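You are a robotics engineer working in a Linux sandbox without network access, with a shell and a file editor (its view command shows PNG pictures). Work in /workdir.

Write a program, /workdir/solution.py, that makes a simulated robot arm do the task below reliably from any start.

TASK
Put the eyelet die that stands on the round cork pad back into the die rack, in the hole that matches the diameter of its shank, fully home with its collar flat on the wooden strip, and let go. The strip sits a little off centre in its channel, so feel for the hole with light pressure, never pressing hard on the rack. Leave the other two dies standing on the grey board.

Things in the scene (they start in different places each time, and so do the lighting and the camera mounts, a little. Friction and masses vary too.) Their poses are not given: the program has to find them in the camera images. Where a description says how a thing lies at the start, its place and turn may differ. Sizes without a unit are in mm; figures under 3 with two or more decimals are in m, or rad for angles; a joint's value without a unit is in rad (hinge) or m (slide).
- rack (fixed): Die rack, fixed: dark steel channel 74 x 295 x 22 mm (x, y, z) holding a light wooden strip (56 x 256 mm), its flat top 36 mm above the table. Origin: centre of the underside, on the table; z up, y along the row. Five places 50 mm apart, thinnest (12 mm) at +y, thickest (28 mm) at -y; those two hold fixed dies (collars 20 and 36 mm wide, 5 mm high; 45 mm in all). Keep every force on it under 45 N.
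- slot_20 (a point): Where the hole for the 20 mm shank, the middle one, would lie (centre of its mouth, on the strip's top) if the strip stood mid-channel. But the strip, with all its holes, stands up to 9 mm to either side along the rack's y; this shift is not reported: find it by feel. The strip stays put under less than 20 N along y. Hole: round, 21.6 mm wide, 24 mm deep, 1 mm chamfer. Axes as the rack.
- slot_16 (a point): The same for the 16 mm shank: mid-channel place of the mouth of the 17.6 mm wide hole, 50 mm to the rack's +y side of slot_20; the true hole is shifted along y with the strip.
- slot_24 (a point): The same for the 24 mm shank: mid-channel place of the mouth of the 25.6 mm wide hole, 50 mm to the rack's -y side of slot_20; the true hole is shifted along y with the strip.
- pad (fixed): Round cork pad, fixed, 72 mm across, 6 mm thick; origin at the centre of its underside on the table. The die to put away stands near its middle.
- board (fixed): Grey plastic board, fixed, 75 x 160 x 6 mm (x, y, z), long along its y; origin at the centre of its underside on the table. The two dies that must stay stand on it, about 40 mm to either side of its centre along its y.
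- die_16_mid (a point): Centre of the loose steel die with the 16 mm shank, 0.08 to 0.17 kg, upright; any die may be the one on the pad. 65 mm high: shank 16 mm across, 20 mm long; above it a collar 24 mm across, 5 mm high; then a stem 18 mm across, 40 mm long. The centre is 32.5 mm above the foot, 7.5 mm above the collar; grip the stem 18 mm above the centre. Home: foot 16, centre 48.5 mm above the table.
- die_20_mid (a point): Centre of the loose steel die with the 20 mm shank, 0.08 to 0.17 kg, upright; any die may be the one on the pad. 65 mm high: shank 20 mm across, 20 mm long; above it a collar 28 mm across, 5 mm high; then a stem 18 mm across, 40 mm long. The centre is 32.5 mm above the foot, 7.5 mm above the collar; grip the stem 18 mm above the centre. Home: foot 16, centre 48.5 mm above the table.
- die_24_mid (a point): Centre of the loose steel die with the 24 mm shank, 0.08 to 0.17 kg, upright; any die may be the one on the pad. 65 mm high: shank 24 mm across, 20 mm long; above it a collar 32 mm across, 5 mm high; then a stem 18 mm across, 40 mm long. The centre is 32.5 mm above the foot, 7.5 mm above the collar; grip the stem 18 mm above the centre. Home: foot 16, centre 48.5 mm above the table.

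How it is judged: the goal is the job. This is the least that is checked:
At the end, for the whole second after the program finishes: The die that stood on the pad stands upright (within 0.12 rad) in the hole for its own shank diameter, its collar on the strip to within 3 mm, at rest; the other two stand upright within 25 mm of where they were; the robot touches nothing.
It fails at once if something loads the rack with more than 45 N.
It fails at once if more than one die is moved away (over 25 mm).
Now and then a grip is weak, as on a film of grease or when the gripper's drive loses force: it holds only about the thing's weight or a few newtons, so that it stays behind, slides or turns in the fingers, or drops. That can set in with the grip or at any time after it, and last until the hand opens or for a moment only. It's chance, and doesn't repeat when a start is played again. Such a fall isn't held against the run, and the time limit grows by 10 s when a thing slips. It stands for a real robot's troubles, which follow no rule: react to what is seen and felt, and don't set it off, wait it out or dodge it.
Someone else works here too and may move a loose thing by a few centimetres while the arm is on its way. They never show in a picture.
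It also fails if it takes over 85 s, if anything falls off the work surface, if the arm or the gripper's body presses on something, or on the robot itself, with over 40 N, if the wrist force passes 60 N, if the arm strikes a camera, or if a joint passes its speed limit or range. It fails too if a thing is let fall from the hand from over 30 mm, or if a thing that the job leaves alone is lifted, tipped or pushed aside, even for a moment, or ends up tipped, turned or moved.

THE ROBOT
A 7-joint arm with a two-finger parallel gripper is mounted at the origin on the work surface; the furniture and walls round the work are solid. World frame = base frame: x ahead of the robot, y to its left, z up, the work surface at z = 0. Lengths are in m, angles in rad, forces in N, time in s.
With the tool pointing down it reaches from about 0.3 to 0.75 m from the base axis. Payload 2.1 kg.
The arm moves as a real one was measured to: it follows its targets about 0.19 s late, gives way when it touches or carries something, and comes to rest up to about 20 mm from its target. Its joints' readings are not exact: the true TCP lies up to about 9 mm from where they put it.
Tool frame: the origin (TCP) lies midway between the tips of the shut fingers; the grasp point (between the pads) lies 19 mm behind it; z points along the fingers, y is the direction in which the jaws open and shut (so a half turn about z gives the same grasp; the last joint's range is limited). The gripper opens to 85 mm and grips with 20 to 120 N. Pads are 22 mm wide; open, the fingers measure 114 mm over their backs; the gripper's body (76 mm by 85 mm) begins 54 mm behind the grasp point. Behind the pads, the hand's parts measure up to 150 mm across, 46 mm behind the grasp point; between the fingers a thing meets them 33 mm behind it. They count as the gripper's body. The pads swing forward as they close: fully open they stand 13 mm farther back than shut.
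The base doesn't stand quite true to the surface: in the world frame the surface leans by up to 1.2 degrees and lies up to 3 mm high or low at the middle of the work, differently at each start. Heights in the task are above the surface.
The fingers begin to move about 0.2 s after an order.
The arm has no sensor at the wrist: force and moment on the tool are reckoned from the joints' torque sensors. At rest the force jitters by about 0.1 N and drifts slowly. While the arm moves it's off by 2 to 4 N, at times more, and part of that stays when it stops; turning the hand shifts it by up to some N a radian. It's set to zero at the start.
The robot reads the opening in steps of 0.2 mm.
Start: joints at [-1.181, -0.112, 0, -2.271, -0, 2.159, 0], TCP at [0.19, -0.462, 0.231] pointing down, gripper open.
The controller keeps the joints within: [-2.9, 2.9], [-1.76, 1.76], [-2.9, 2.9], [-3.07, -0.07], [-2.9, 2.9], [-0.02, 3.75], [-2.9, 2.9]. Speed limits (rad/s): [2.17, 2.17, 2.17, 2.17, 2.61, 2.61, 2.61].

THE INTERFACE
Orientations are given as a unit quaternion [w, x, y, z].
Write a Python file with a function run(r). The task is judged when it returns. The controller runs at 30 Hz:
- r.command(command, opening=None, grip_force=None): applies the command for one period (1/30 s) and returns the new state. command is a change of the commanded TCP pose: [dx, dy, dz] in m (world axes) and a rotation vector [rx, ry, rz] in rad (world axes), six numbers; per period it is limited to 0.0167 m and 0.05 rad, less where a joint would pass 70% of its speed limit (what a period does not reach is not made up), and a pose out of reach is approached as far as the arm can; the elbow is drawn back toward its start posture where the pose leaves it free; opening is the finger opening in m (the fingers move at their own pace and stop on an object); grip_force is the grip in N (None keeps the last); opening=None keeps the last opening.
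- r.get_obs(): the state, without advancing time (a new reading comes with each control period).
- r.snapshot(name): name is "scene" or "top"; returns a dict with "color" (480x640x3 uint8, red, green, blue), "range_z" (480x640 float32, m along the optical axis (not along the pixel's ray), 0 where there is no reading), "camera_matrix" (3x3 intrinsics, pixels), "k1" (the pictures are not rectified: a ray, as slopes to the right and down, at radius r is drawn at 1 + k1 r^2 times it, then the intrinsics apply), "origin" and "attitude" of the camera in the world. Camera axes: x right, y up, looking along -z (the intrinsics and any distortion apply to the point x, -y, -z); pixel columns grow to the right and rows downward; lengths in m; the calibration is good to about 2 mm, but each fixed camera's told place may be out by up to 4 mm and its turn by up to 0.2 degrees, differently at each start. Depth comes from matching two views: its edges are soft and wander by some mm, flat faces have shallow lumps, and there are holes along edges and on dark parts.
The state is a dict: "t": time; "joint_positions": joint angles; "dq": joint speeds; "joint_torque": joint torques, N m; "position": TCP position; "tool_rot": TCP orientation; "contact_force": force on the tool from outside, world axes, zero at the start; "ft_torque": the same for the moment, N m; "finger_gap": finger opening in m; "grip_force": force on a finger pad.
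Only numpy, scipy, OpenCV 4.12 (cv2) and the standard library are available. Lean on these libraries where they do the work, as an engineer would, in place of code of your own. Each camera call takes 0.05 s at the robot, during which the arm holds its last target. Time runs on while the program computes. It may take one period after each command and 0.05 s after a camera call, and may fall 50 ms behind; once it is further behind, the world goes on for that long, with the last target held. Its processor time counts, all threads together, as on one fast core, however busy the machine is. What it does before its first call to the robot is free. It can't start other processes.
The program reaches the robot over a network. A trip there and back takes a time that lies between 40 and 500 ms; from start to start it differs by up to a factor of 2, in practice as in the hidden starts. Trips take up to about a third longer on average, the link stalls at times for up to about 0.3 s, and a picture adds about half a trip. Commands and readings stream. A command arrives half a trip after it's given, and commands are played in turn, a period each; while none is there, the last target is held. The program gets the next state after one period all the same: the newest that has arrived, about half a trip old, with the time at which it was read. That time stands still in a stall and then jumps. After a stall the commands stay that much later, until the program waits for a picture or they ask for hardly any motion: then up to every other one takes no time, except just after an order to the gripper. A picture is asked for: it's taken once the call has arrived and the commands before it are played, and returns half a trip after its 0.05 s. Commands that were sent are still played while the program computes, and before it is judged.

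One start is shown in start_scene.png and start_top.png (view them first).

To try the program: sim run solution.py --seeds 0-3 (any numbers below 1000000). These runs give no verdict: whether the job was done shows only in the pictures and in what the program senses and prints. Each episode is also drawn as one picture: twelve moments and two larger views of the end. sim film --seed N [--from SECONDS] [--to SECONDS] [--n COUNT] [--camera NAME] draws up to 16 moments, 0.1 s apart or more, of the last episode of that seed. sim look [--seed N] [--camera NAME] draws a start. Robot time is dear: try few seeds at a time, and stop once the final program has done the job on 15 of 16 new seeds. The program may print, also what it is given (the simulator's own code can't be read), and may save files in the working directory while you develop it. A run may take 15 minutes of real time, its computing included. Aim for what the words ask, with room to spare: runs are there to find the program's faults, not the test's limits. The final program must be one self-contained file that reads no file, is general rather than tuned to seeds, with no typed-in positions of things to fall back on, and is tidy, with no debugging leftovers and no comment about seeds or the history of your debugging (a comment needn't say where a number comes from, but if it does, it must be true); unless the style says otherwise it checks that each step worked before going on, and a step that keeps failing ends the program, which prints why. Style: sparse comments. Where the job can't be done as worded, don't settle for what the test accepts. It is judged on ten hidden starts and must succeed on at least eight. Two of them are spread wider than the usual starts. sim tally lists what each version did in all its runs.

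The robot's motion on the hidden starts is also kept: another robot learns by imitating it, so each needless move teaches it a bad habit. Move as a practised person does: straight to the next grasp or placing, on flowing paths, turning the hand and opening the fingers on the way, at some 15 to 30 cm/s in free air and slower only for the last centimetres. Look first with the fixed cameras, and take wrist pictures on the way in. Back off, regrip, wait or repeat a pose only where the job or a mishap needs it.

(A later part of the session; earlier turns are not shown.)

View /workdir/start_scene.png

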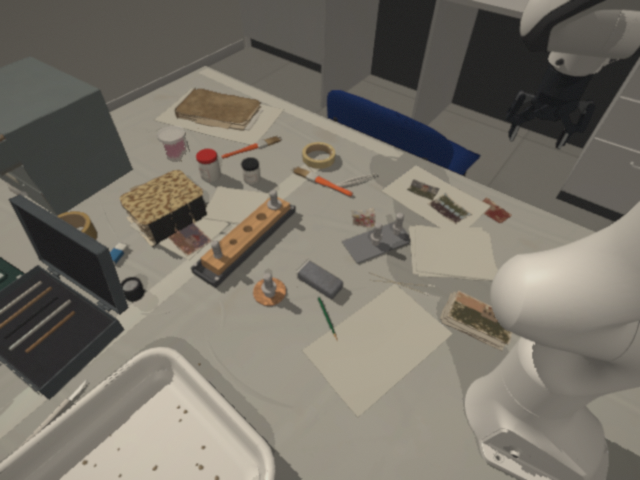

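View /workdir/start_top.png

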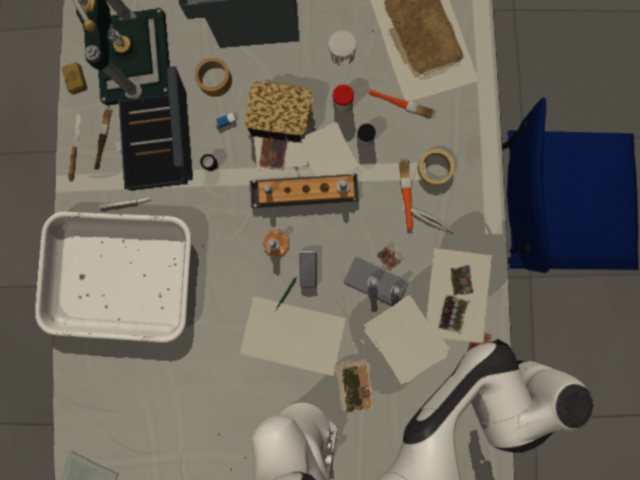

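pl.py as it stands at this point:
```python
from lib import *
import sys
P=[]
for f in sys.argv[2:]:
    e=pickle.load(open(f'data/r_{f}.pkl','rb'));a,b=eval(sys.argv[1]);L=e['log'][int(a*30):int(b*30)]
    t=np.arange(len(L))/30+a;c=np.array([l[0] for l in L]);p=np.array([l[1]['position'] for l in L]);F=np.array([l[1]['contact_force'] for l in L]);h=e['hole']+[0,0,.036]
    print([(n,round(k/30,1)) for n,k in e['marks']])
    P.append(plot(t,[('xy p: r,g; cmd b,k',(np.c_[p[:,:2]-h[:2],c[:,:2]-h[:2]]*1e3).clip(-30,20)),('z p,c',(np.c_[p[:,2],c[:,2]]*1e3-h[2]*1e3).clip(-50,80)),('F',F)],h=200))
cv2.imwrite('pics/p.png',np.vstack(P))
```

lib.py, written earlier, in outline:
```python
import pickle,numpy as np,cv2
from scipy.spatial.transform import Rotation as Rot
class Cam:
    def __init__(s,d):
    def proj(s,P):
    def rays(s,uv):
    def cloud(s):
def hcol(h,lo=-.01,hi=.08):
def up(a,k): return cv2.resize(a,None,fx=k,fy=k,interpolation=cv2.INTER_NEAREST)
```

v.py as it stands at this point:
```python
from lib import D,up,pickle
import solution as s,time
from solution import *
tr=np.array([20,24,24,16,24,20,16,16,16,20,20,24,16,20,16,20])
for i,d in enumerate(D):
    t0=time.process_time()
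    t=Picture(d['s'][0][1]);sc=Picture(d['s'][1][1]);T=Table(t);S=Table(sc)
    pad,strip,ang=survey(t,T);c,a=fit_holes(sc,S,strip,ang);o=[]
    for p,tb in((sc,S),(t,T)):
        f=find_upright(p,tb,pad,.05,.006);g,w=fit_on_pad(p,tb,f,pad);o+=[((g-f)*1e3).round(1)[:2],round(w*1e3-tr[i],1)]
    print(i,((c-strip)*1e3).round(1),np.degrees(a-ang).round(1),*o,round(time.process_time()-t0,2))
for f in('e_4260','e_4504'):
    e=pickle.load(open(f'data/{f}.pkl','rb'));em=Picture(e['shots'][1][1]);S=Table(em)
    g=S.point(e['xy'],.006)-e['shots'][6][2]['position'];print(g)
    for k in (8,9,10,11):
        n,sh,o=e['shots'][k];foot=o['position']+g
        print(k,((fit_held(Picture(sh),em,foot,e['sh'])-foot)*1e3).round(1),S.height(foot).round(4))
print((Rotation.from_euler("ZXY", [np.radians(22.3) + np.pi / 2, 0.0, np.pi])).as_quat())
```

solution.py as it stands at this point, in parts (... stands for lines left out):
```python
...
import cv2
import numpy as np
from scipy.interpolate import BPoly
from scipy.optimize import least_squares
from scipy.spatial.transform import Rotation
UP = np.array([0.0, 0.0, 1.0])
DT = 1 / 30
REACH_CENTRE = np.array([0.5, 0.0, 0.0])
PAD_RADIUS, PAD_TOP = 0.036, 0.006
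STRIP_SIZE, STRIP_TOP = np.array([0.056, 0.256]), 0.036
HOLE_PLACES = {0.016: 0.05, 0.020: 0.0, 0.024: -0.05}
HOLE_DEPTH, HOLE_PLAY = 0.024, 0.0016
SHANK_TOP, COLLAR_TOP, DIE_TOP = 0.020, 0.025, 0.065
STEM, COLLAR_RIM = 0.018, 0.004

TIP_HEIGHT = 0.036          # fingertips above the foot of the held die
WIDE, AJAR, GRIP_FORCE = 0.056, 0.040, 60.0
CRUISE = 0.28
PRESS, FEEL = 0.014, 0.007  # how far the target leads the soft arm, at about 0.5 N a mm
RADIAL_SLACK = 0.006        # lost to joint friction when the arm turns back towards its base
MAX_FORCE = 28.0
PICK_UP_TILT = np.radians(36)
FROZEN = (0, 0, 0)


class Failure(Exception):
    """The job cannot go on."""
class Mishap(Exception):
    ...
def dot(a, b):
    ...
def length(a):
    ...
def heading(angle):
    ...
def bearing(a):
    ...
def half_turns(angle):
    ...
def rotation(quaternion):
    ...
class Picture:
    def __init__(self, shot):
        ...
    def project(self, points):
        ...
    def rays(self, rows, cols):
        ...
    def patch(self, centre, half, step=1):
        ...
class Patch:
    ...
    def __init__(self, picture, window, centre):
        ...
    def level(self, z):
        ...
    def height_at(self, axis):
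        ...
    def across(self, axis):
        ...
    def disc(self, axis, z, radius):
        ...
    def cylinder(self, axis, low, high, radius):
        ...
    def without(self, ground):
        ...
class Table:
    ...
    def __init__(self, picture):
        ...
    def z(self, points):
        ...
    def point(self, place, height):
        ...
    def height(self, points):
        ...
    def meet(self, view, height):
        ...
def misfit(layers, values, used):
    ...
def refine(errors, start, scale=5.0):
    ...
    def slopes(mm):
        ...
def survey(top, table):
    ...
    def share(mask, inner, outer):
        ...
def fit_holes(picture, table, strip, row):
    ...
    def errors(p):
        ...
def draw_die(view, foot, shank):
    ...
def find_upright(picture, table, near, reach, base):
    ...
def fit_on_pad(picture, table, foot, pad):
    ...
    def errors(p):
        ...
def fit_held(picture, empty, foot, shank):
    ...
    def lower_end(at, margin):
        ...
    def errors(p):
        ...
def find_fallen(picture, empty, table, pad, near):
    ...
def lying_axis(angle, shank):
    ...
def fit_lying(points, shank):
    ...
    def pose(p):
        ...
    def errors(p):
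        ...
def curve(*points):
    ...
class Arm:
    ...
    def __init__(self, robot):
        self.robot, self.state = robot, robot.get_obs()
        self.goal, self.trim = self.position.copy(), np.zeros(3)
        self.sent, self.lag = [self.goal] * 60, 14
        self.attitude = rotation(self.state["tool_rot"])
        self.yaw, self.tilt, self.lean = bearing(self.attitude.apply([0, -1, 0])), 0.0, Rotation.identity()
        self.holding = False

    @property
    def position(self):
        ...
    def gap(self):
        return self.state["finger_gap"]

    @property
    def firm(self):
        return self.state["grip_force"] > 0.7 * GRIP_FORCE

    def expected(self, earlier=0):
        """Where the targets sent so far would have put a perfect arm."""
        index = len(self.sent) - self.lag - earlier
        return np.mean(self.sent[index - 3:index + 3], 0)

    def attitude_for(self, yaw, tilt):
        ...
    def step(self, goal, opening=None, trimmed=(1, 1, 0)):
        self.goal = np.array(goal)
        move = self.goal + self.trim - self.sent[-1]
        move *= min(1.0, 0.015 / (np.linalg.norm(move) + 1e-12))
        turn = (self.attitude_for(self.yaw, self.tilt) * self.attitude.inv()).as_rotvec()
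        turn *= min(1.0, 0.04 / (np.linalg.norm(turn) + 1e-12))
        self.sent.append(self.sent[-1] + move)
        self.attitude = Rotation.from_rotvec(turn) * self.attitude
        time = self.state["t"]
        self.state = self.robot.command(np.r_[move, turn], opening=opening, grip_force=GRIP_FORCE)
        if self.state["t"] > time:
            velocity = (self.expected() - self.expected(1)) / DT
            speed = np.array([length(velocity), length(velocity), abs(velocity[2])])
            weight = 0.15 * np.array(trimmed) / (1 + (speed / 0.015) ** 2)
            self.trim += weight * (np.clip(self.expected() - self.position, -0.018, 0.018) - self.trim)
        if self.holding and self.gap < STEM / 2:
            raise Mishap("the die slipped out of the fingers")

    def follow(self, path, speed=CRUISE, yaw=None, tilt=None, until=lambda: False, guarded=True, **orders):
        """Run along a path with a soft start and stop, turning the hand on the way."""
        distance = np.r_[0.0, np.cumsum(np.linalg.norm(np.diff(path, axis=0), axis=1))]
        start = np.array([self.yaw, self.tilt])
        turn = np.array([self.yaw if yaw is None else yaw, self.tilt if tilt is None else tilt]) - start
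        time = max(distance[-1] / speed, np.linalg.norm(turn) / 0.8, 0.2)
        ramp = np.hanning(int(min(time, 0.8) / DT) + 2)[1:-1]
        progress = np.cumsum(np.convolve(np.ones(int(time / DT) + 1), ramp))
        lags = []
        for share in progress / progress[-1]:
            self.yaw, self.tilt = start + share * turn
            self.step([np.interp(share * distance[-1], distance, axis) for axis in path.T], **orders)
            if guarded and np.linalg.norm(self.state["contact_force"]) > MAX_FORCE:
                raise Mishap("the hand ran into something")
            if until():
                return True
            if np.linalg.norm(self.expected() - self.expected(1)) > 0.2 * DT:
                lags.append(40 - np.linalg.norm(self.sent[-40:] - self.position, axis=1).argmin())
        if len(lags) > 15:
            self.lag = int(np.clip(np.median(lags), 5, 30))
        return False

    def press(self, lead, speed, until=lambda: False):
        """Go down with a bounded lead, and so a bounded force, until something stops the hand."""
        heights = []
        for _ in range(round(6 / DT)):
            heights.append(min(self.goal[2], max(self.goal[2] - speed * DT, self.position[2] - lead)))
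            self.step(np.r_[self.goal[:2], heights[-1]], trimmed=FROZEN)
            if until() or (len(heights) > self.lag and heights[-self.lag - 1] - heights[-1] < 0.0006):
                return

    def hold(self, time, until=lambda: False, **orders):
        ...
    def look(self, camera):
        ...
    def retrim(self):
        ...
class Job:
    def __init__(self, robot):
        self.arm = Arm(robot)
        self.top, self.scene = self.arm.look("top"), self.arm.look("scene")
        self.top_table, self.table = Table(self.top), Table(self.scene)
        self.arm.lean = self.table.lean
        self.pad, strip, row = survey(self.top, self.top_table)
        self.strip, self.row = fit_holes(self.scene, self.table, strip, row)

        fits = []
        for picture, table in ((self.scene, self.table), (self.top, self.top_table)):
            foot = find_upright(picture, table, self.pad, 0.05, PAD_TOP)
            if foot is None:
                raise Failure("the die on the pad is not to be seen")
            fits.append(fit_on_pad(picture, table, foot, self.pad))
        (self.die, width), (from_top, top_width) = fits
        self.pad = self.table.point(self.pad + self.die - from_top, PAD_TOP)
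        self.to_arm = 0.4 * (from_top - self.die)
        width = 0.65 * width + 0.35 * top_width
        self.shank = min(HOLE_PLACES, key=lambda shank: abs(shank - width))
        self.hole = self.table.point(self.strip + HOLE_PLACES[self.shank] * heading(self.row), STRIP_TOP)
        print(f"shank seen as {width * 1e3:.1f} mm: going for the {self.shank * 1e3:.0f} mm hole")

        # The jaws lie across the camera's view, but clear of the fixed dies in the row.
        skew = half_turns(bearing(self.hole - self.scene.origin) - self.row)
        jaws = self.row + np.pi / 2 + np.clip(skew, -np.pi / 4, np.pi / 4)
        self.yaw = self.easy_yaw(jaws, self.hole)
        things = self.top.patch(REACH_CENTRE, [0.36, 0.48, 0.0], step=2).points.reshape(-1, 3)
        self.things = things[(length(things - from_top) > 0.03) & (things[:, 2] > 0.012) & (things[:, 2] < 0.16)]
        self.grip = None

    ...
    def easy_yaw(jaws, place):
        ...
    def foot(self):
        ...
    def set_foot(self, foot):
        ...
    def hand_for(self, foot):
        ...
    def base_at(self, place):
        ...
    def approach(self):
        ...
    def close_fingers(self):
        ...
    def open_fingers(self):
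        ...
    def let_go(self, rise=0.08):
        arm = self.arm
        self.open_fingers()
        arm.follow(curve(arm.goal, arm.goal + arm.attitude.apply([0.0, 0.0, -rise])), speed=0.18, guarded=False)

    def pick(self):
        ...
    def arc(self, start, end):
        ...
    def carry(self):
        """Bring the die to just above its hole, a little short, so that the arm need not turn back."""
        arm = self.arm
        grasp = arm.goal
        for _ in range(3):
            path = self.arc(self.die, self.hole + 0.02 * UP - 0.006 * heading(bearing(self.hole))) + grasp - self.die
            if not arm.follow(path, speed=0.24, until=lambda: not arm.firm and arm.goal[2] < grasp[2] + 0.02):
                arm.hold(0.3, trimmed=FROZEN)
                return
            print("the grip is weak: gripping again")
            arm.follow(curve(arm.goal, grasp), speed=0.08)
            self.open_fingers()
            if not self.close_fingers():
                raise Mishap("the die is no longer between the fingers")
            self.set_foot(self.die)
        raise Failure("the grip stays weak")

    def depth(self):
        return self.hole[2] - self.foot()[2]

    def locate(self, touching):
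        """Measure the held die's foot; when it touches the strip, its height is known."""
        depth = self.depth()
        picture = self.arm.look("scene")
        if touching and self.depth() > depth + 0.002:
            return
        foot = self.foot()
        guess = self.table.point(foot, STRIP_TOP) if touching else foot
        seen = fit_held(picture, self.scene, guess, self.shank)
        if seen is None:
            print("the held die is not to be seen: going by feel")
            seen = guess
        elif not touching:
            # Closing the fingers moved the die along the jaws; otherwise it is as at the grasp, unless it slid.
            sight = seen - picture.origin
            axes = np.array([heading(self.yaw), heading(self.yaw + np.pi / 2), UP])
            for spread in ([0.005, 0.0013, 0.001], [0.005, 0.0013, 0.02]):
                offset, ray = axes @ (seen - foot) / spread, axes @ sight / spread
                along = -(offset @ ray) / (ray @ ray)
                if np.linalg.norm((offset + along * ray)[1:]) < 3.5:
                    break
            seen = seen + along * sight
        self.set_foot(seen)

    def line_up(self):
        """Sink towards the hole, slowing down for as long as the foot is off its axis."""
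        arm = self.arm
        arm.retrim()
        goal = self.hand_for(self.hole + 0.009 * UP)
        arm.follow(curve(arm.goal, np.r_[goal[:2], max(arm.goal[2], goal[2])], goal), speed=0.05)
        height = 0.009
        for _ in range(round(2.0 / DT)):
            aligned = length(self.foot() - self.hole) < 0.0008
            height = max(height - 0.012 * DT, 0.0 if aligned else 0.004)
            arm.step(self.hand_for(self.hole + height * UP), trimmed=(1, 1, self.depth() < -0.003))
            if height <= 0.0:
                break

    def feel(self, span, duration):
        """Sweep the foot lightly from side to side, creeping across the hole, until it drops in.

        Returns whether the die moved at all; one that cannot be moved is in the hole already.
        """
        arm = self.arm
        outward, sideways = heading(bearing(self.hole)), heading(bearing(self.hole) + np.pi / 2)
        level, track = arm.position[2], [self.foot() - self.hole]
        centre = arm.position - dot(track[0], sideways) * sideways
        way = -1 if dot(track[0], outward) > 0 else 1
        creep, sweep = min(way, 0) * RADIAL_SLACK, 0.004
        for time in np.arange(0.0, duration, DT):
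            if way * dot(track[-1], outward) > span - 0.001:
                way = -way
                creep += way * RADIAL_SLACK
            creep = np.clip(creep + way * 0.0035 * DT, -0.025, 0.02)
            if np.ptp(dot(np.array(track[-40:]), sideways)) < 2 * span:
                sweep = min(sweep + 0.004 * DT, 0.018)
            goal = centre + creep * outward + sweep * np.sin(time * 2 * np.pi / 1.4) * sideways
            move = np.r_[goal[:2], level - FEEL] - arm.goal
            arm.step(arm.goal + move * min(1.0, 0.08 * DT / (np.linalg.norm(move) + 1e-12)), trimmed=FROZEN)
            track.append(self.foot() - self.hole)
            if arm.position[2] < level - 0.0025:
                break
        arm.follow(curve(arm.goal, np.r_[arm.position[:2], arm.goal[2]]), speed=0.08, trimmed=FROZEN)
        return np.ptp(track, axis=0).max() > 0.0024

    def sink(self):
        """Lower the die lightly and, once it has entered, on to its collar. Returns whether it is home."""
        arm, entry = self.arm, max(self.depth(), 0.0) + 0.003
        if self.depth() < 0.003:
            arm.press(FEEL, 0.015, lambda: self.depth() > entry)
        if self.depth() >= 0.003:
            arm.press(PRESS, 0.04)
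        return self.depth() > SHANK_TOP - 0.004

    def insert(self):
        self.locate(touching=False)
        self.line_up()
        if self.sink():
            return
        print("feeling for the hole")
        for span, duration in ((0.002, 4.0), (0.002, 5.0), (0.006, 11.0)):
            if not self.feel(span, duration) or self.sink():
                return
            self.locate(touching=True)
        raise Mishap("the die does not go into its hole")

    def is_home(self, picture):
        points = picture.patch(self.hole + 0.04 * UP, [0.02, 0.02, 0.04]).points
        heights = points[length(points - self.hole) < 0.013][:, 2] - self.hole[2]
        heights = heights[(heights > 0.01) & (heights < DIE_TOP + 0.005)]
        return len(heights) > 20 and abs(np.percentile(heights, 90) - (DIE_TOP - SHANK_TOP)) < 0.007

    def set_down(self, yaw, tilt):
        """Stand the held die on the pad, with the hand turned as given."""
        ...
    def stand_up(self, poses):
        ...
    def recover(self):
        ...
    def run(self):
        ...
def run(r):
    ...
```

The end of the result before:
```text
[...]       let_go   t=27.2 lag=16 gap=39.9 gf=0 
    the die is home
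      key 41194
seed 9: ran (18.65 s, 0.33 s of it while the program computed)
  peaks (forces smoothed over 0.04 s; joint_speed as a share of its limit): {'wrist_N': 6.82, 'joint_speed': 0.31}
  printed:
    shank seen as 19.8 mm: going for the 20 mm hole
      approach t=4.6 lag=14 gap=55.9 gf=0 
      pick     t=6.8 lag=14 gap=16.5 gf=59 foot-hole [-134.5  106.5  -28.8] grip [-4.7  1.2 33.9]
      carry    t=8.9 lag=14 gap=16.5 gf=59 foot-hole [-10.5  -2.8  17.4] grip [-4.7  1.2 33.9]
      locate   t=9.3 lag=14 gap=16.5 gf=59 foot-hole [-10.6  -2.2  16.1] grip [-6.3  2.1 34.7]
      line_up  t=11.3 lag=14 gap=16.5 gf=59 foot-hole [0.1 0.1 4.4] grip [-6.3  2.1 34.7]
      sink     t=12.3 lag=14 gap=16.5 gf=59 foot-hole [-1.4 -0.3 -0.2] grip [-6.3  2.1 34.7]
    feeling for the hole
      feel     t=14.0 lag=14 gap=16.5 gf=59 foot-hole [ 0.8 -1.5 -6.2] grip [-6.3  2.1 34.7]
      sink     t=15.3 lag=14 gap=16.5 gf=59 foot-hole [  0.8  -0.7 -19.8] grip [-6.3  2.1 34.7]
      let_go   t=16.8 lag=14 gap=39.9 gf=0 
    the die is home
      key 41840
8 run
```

```bash
cd /workdir; python3 pl.py 7.5,19 40748 41194 41840; cat > v.py <<'E'
from lib import up,pickle
from solution import *
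import sys
ims=[]
for f in sys.argv[1:]:
    e=pickle.load(open(f'data/r_{f}.pkl','rb'));em=Picture(e['shots'][1][1]);L=e['log'];m=dict(e['marks'][::-1]);last=dict(e['marks'])
    oh=L[last['sink']-1][1];Rq=lambda o:rotation(o['tool_rot'])
    g=Rq(oh).inv().apply(e['hole']-.02*UP-oh['position'])
    n,sh,o=e['shots'][3];foot=o['position']+Rq(o).apply(g);p=Picture(sh);seen=fit_held(p,em,foot,e['shank'])
    v=foot-p.origin;v[2]=0;v/=np.linalg.norm(v);w=np.cross(UP,v)
    print(f,'seen-true along,side',(np.array([(seen-foot)@v,(seen-foot)@w])*1e3).round(1),'true grip',(g*1e3).round(1),'h',(foot-e['hole'])[2].round(4))
    u,vv=p.project(foot).round().astype(int);im=up(np.clip(p.color[vv-24:vv+14,u-19:u+19,::-1]*1.6,0,255).astype('u1'),11).copy()
    for P,col in((seen,(0,255,0)),(foot,(0,0,255))):
        for an in np.arange(0,6.28,.3):
            q=(p.project(P+e['shank']/2*heading(an))-[u-19,vv-24]+.5)*11;cv2.circle(im,tuple(int(x) for x in q),1,col,-1)
    ims.append(im)
while len(ims)%4: ims.append(ims[0]*0)
cv2.imwrite('pics/z.png',np.vstack([np.hstack(ims[i:i+4]) for i in range(0,len(ims),4)]))
E
python3 v.py 40748 40039 44564 40394 43193 41692 41194 41840
```

View /workdir/pics/p.png

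View /workdir/pics/z.png

```text
[('approach', 3.0), ('pick', 5.1), ('carry', 7.8), ('locate', 7.8), ('line_up', 9.7), ('sink', 11.0), ('feel', 15.4), ('sink', 16.1), ('locate', 16.1), ('feel', 21.5), ('sink', 22.0), ('locate', 22.0), ('feel', 25.0), ('sink', 26.5), ('let_go', 27.9)]
[('approach', 3.4), ('pick', 6.3), ('carry', 8.7), ('locate', 8.7), ('line_up', 11.6), ('sink', 12.6), ('feel', 17.0), ('sink', 17.6), ('locate', 17.6), ('feel', 21.5), ('sink', 23.1), ('let_go', 24.6)]
[('approach', 3.2), ('pick', 5.5), ('carry', 7.5), ('locate', 7.5), ('line_up', 9.6), ('sink', 10.5), ('feel', 12.2), ('sink', 13.5), ('let_go', 15.0)]
40748 seen-true along,side [ 0.1 -1.1] true grip [-7.4  2.4 37.3] h 0.013
40039 seen-true along,side [-0.8  0. ] true grip [-4.1  2.6 36. ] h 0.0185
44564 seen-true along,side [ 0.9 -0.2] true grip [-2.3  4.6 33.3] h 0.0152
40394 seen-true along,side [-0.5 -1.3] true grip [-3.  -0.8 31.8] h 0.0176
43193 seen-true along,side [ 1.3 -0.6] true grip [-5.5  0.7 33. ] h 0.019
41692 seen-true along,side [-1.  -0.1] true grip [-2.7  5.8 40.1] h 0.0097
41194 seen-true along,side [ 0.5 -0.7] true grip [-2.3 -1.1 29.2] h 0.0213
41840 seen-true along,side [1.4 0.2] true grip [-7.4  2.  34.9] h 0.0158
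```

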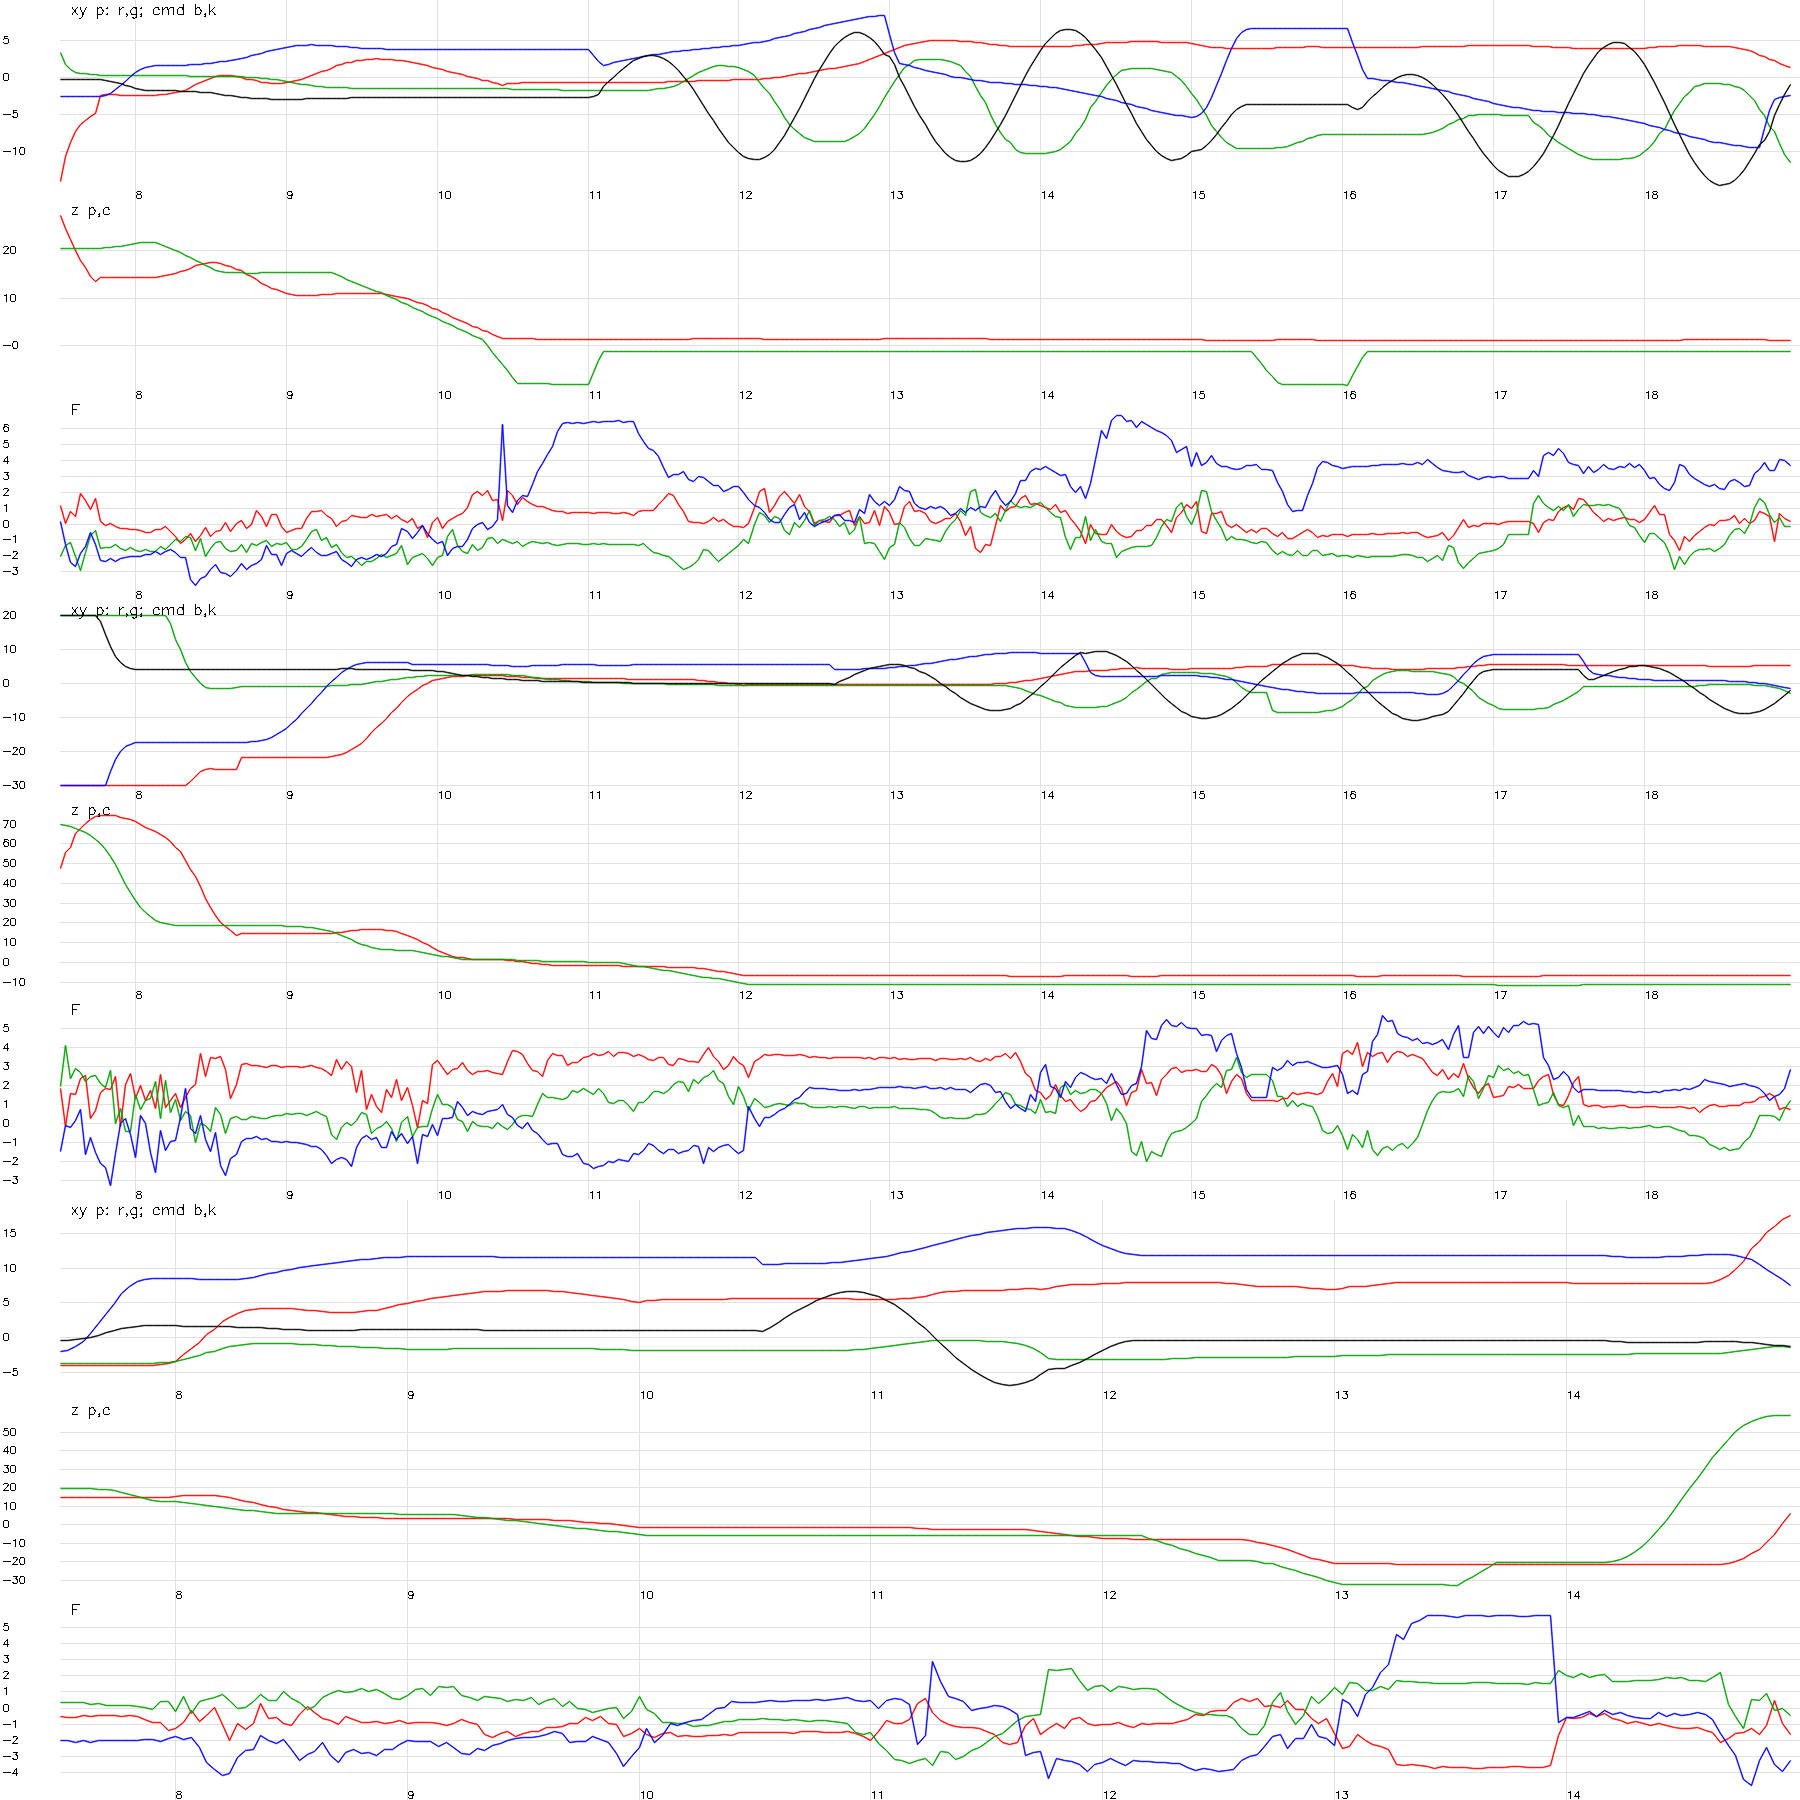

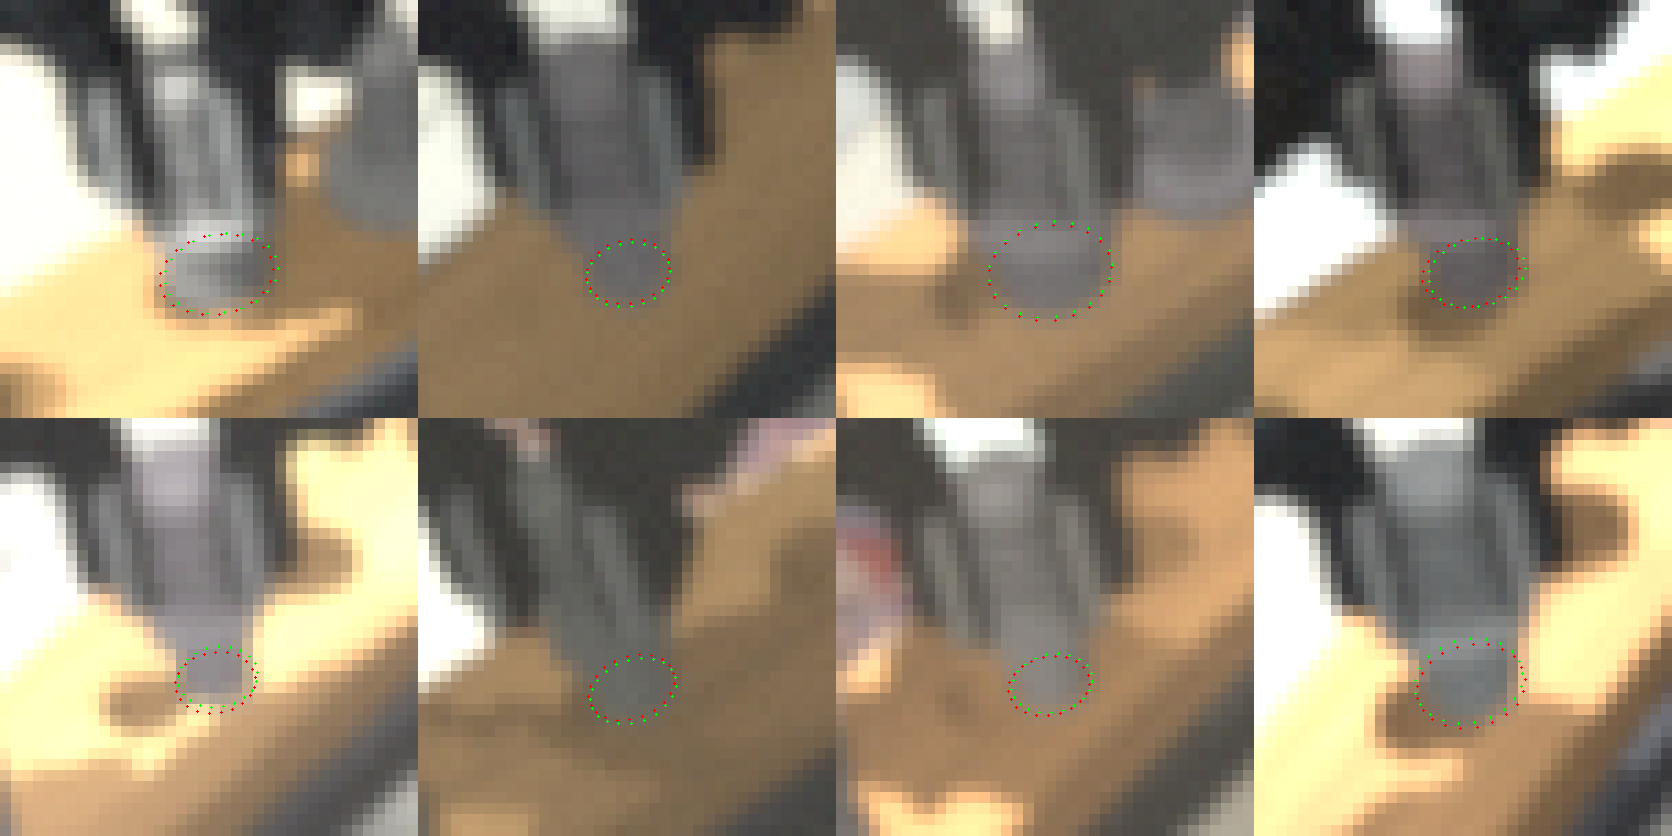

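```bash
cd /workdir; head -8 ed.py | head -7 > edh.py; cat edh.py | tail -2; cat edh.py > ed.py; cat >> ed.py <<'E'
rep("RADIAL_SLACK = 0.006        # lost to joint friction when the arm turns back towards its base\n",
    "RADIAL_SLACK = 0.010        # lost to joint friction when the arm reverses along its reach\nSINK_DRIFT = 0.18           # outward share of a short descent, against the wrist's friction\n")
rep("self.sent, self.lag = [self.goal] * 60, 14","self.sent, self.lag, self.lags = [self.goal] * 60, 14, []")
rep("        lags = []\n","")
rep("                lags.append(","                self.lags.append(")
rep('''        if len(lags) > 15:
            self.lag = int(np.clip(np.median(lags), 5, 30))
''','''        if len(self.lags) > 15:
            self.lag = int(np.clip(np.percentile(self.lags, 15), 5, 30))
''')
rep("def press(self, lead, speed, until=lambda: False):","def press(self, lead, speed, drift=0.0, until=lambda: False):")
rep("            self.step(np.r_[self.goal[:2], heights[-1]], trimmed=FROZEN)\n",
    "            self.step(self.goal + (self.goal[2] - heights[-1]) * (drift * heading(bearing(self.goal)) - UP), trimmed=FROZEN)\n")
rep('''        arm.follow(curve(arm.goal, arm.goal + arm.attitude.apply([0.0, 0.0, -rise])), speed=0.18, guarded=False)
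''','''        back, inward = arm.attitude.apply([0.0, 0.0, -rise]), -0.8 * RADIAL_SLACK * heading(bearing(arm.goal))
        arm.follow(curve(arm.goal, arm.goal + inward + 0.2 * back, arm.goal + inward + back), speed=0.18,
                   guarded=False, trimmed=FROZEN)
''')
rep("0.02 * UP - 0.006 * heading","0.021 * UP - 0.005 * heading")
rep("if not arm.follow(path, speed=0.24, until=lambda: not arm.firm and arm.goal[2] < grasp[2] + 0.02):",
    "if not arm.follow(path, speed=0.24, trimmed=FROZEN, until=lambda: not arm.firm and arm.goal[2] < grasp[2] + 0.02):")
rep("        self.holding = False\n\n    @property\n    def position","        self.holding = self.slackened = False\n\n    @property\n    def position")
rep('''        if self.holding and self.gap''','''        self.slackened = self.holding and (self.slackened or not self.firm)
        if self.holding and self.gap''')
rep("        self.grip = None\n","        self.grip = self.sight = None\n")
between("    def locate","    def is_home",'''    def locate(self, touching):
        """Measure the held die's foot. The picture gives a line of sight; touch or the grasp give the place on it."""
        depth = self.depth()
        picture = self.arm.look("scene")
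        if touching and self.depth() > depth + 0.002:
            return
        foot = self.table.point(self.foot(), STRIP_TOP) if touching else self.foot()
        seen = fit_held(picture, self.scene, foot, self.shank)
        if seen is None:
            print("the held die is not to be seen: going by feel")
            self.sight = UP
            self.set_foot(foot)
            return
        self.sight = (seen - picture.origin) / (seen - picture.origin)[2]
        if not touching:
            axes = np.array([heading(self.yaw), heading(self.yaw + np.pi / 2), UP])
            steady, slid = [0.005, 0.002, 0.001], [0.005, 0.002, 0.02]
            for spread in (slid,) if self.arm.slackened else (steady, slid):
                offset, ray = axes @ (seen - foot) / spread, axes @ self.sight / spread
                along = -(offset @ ray) / (ray @ ray)
                if np.linalg.norm((offset + along * ray)[1:]) < 4:
                    break
            seen = seen + along * self.sight
        self.set_foot(seen)

    def line_up(self):
        """Bring the foot on to the hole's axis, just above the mouth."""
        arm = self.arm
        arm.retrim()
        spot = self.hole + 0.005 * UP
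        arm.follow(curve(arm.goal, self.hand_for(spot)), speed=0.06)
        for _ in range(arm.lag + 30):
            arm.step(self.hand_for(spot), trimmed=(1, 1, self.depth() < -0.002))
            if length(self.foot() - self.hole) < 0.0009 and self.depth() > -0.008:
                break

    def feel(self, span, duration):
        """Sweep the foot lightly from side to side, creeping across the hole, until it drops in.

        Returns whether the die moved at all; one that cannot be moved is in the hole already.
        """
        arm = self.arm
        outward, sideways = heading(bearing(self.hole)), heading(bearing(self.hole) + np.pi / 2)
        level, track = arm.position[2], [self.foot() - self.hole]
        centre = arm.position - dot(track[0], sideways) * sideways
        way = -1 if dot(track[0], outward) > span / 2 else 1
        creep, sweep, period, moved = 0.001 if way > 0 else -RADIAL_SLACK, 0.005, 1.1, False
        for time in np.arange(0.0, duration, DT):
            if way * dot(track[-1], outward) > span - 0.0005:
                way = -way
                creep += way * RADIAL_SLACK
            creep = np.clip(creep + (0.002 if way > 0 else -0.004) * DT, -0.028, 0.02)
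            if time > period:
                swept = np.ptp(dot(np.array(track[-round(period / DT):]), sideways))
                sweep = np.clip(sweep + (2 * span + 0.001 - swept) * (0.5 if moved else 0.9) * DT, 0.003, 0.016)
            goal = centre + creep * outward + sweep * np.sin(time * 2 * np.pi / period) * sideways
            move = np.r_[goal[:2], level - FEEL] - arm.goal
            arm.step(arm.goal + move * min(1.0, 0.1 * DT / (np.linalg.norm(move) + 1e-12)), trimmed=FROZEN)
            track.append(self.foot() - self.hole)
            moved = np.ptp(track, axis=0).max() > 0.0024
            if arm.position[2] < level - 0.0025:
                break
        arm.follow(curve(arm.goal, np.r_[arm.position[:2], arm.goal[2]]), speed=0.08, trimmed=FROZEN)
        return moved

    def sink(self):
        """Lower the die lightly and, once it has entered, on to its collar. Returns whether it is home."""
        arm = self.arm
        if self.depth() < 0.004:
            arm.press(FEEL, 0.015, SINK_DRIFT, until=lambda: self.depth() >= 0.004)
        if self.depth() >= 0.004:
            arm.press(PRESS, 0.04, until=lambda: self.depth() > SHANK_TOP - 0.002 and arm.held_up > 0.005)
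        return self.depth() > SHANK_TOP - 0.004

    def insert(self):
        self.locate(touching=False)
        self.line_up()
        if self.sink():
            return
        print("feeling for the hole")
        if self.depth() < 0.008 and not self.arm.slackened:
            self.set_foot(self.foot() + self.depth() * self.sight)
        for span, duration in ((0.002, 4.5), (0.0025, 6.0), (0.006, 12.0)):
            if not self.feel(span, duration) or self.sink():
                return
            self.locate(touching=True)
        raise Mishap("the die does not go into its hole")

''')
rep('''    def expected(self''','''    @property
    def held_up(self):
        return self.position[2] - (self.expected() - self.trim)[2]

    def expected(self''')
open('solution.py','w').write(s)
E
python3 ed.py;  cat solution.py wrap.py > x.py; sim run x.py --seeds 8-15 | grep -v 'drawn\|printed\|approach'
```

```text
    global s
    i=s.index(a);j=s.index(b,i) if b else len(s); s=s[:i]+new+s[j:]
seed 8: ran (17.97 s, 0.23 s of it while the program computed)
  peaks (forces smoothed over 0.04 s; joint_speed as a share of its limit): {'wrist_N': 7.99, 'joint_speed': 0.32}
    shank seen as 16.0 mm: going for the 16 mm hole
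      pick     t=7.4 lag=17 gap=16.5 gf=58 foot-hole [-171.8  129.7  -29.6] grip [-1.4 -1.9 29.4]
      carry    t=9.9 lag=16 gap=16.5 gf=58 foot-hole [-10.8  -3.5  20.8] grip [-1.4 -1.9 29.4]
      locate   t=10.3 lag=16 gap=16.5 gf=58 foot-hole [-8.5 -2.9 21.7] grip [-2.1 -0.6 29.6]
      line_up  t=12.3 lag=16 gap=16.5 gf=58 foot-hole [0.5 0.7 5.9] grip [-2.1 -0.6 29.6]
      sink     t=14.6 lag=16 gap=16.5 gf=59 foot-hole [  1.6  -0.7 -19.4] grip [-2.1 -0.6 29.6]
      let_go   t=16.1 lag=16 gap=39.9 gf=0 
    the die is home
      key 41194
seed 9: ran (16.23 s, 0.45 s of it while the program computed)
  peaks (forces smoothed over 0.04 s; joint_speed as a share of its limit): {'wrist_N': 8.86, 'joint_speed': 0.31}
    shank seen as 19.8 mm: going for the 20 mm hole
      pick     t=7.0 lag=14 gap=16.5 gf=59 foot-hole [-134.5  106.5  -28.8] grip [-4.7  1.3 33.8]
      carry    t=9.0 lag=14 gap=16.5 gf=59 foot-hole [-4.7 -0.7 18.6] grip [-4.7  1.3 33.8]
      locate   t=9.4 lag=14 gap=16.5 gf=59 foot-hole [-5.7 -0.3 17.4] grip [-6.8  3.  34.3]
      line_up  t=10.8 lag=14 gap=16.5 gf=59 foot-hole [-0.8  0.3  6.8] grip [-6.8  3.  34.3]
      sink     t=13.0 lag=14 gap=16.5 gf=59 foot-hole [ -0.   -0.3 -19.2] grip [-6.8  3.  34.3]
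      let_go   t=14.4 lag=14 gap=39.9 gf=0 
    the die is home
      key 41840
seed 10: ran (18.57 s, 0.21 s of it while the program computed)
  peaks (forces smoothed over 0.04 s; joint_speed as a share of its limit): {'wrist_N': 8.42, 'joint_speed': 0.27}
    shank seen as 20.0 mm: going for the 20 mm hole
      pick     t=6.7 lag=15 gap=16.5 gf=58 foot-hole [-64.5 189.5 -28.2] grip [-2.7 -0.5 29.8]
      carry    t=8.8 lag=15 gap=16.5 gf=58 foot-hole [-6.4 -0.7 22.8] grip [-2.7 -0.5 29.8]
      locate   t=9.3 lag=15 gap=16.5 gf=58 foot-hole [-8.1 -1.  20.9] grip [-4.4  2.2 30.3]
      line_up  t=10.8 lag=15 gap=16.5 gf=58 foot-hole [-0.8 -0.3  6.9] grip [-4.4  2.2 30.3]
      sink     t=12.4 lag=15 gap=16.5 gf=59 foot-hole [ 0.7 -0.  -1.5] grip [-4.4  2.2 30.3]
    feeling for the hole
      feel     t=14.1 lag=15 gap=16.5 gf=59 foot-hole [ 0.3  0.3 -7.5] grip [-5.9  2.5 28.8]
      sink     t=15.2 lag=15 gap=16.5 gf=59 foot-hole [ -0.2   0.4 -18.5] grip [-5.9  2.5 28.8]
      let_go   t=16.6 lag=15 gap=39.9 gf=0 
    the die is home
      key 43485
seed 11: ran (20.05 s, 0.17 s of it while the program computed)
  peaks (forces smoothed over 0.04 s; joint_speed as a share of its limit): {'wrist_N': 7.42, 'joint_speed': 0.28}
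    shank seen as 24.1 mm: going for the 24 mm hole
      pick     t=6.9 lag=16 gap=16.5 gf=59 foot-hole [-107.8  278.   -33.5] grip [-1.7 -0.7 35. ]
    the grip is weak: gripping again
      carry    t=11.6 lag=16 gap=16.5 gf=58 foot-hole [-7.8 -0.6 23.3] grip [-1.  -0.5 34.5]
      locate   t=12.1 lag=16 gap=16.5 gf=58 foot-hole [-12.7   2.2  18.2] grip [-4.6  5.6 35.5]
      line_up  t=13.8 lag=16 gap=16.5 gf=58 foot-hole [0.1 0.9 6. ] grip [-4.6  5.6 35.5]
      sink     t=16.6 lag=16 gap=16.5 gf=59 foot-hole [  1.2   0.  -20.5] grip [-4.6  5.6 35.5]
      let_go   t=18.1 lag=16 gap=39.9 gf=0 
    the die is home
      key 39485
seed 12: ran (15.88 s, 0.38 s of it while the program computed)
  peaks (forces smoothed over 0.04 s; joint_speed as a share of its limit): {'wrist_N': 7.03, 'joint_speed': 0.35}
    shank seen as 14.9 mm: going for the 16 mm hole
      pick     t=6.8 lag=13 gap=16.5 gf=59 foot-hole [-126.6  160.7  -33.7] grip [-2.8  2.2 34.3]
      carry    t=9.0 lag=12 gap=16.5 gf=59 foot-hole [-5.1 -1.7 18.5] grip [-2.8  2.2 34.3]
      locate   t=9.3 lag=12 gap=16.5 gf=59 foot-hole [-7.1 -2.  18.4] grip [-4.   5.7 34.6]
      line_up  t=10.7 lag=12 gap=16.5 gf=59 foot-hole [0.1 0.8 6.1] grip [-4.   5.7 34.6]
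      sink     t=12.6 lag=12 gap=16.5 gf=59 foot-hole [  0.4  -0.1 -19.6] grip [-4.   5.7 34.6]
      let_go   t=14.1 lag=12 gap=39.9 gf=0 
    the die is home
      key 39076
seed 13: ran (16.66 s, 0.18 s of it while the program computed)
  peaks (forces smoothed over 0.04 s; joint_speed as a share of its limit): {'wrist_N': 5.62, 'joint_speed': 0.34}
    shank seen as 20.4 mm: going for the 20 mm hole
      pick     t=6.7 lag=15 gap=16.5 gf=59 foot-hole [-216.1  175.4  -26.8] grip [-3.2  0.8 31.9]
      carry    t=9.2 lag=15 gap=16.5 gf=59 foot-hole [-5.7 -0.3 25.8] grip [-3.2  0.8 31.9]
      locate   t=9.7 lag=15 gap=16.5 gf=59 foot-hole [-5.6  0.2 18.2] grip [-6.8  4.4 32.9]
      line_up  t=11.1 lag=15 gap=16.5 gf=59 foot-hole [-0.4  0.5  6.7] grip [-6.8  4.4 32.9]
      sink     t=13.3 lag=15 gap=16.5 gf=59 foot-hole [ -1.7   0.7 -19.4] grip [-6.8  4.4 32.9]
      let_go   t=14.8 lag=15 gap=39.9 gf=0 
    the die is home
      key 44311
seed 14: ran (16.5 s, 0.28 s of it while the program computed)
  peaks (forces smoothed over 0.04 s; joint_speed as a share of its limit): {'wrist_N': 11.47, 'joint_speed': 0.35}
    shank seen as 16.5 mm: going for the 16 mm hole
      pick     t=6.9 lag=14 gap=16.5 gf=59 foot-hole [-184.   132.3  -32.7] grip [ 0.3 -0.6 33.6]
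      carry    t=9.3 lag=14 gap=16.5 gf=59 foot-hole [-10.2   0.1  19.9] grip [ 0.3 -0.6 33.6]
      locate   t=9.7 lag=14 gap=16.5 gf=59 foot-hole [-10.6   1.3  20.1] grip [-2.3  0.5 34.1]
      line_up  t=11.3 lag=14 gap=16.5 gf=59 foot-hole [-0.1  0.8  6.6] grip [-2.3  0.5 34.1]
      sink     t=13.3 lag=14 gap=16.5 gf=60 foot-hole [  1.4  -0.7 -19.2] grip [-2.3  0.5 34.1]
      let_go   t=14.7 lag=14 gap=39.9 gf=0 
    the die is home
      key 39090
seed 15: ran (15.9 s, 0.19 s of it while the program computed)
  peaks (forces smoothed over 0.04 s; joint_speed as a share of its limit): {'wrist_N': 5.14, 'joint_speed': 0.31}
    shank seen as 19.8 mm: going for the 20 mm hole
      pick     t=6.7 lag=14 gap=16.5 gf=59 foot-hole [-127.   139.3  -28. ] grip [-2.2  2.2 33.2]
      carry    t=8.8 lag=14 gap=16.5 gf=59 foot-hole [-4.3 -2.2 19.1] grip [-2.2  2.2 33.2]
      locate   t=9.2 lag=14 gap=16.5 gf=59 foot-hole [-9.8 -2.1 18.2] grip [-5.4  9.4 34. ]
      line_up  t=10.6 lag=14 gap=16.5 gf=59 foot-hole [-0.4  0.6  6.2] grip [-5.4  9.4 34. ]
      sink     t=12.7 lag=14 gap=16.5 gf=59 foot-hole [ -1.5  -0.  -19.1] grip [-5.4  9.4 34. ]
      let_go   t=14.1 lag=14 gap=39.9 gf=0 
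    the die is home
      key 40096
8 run
```

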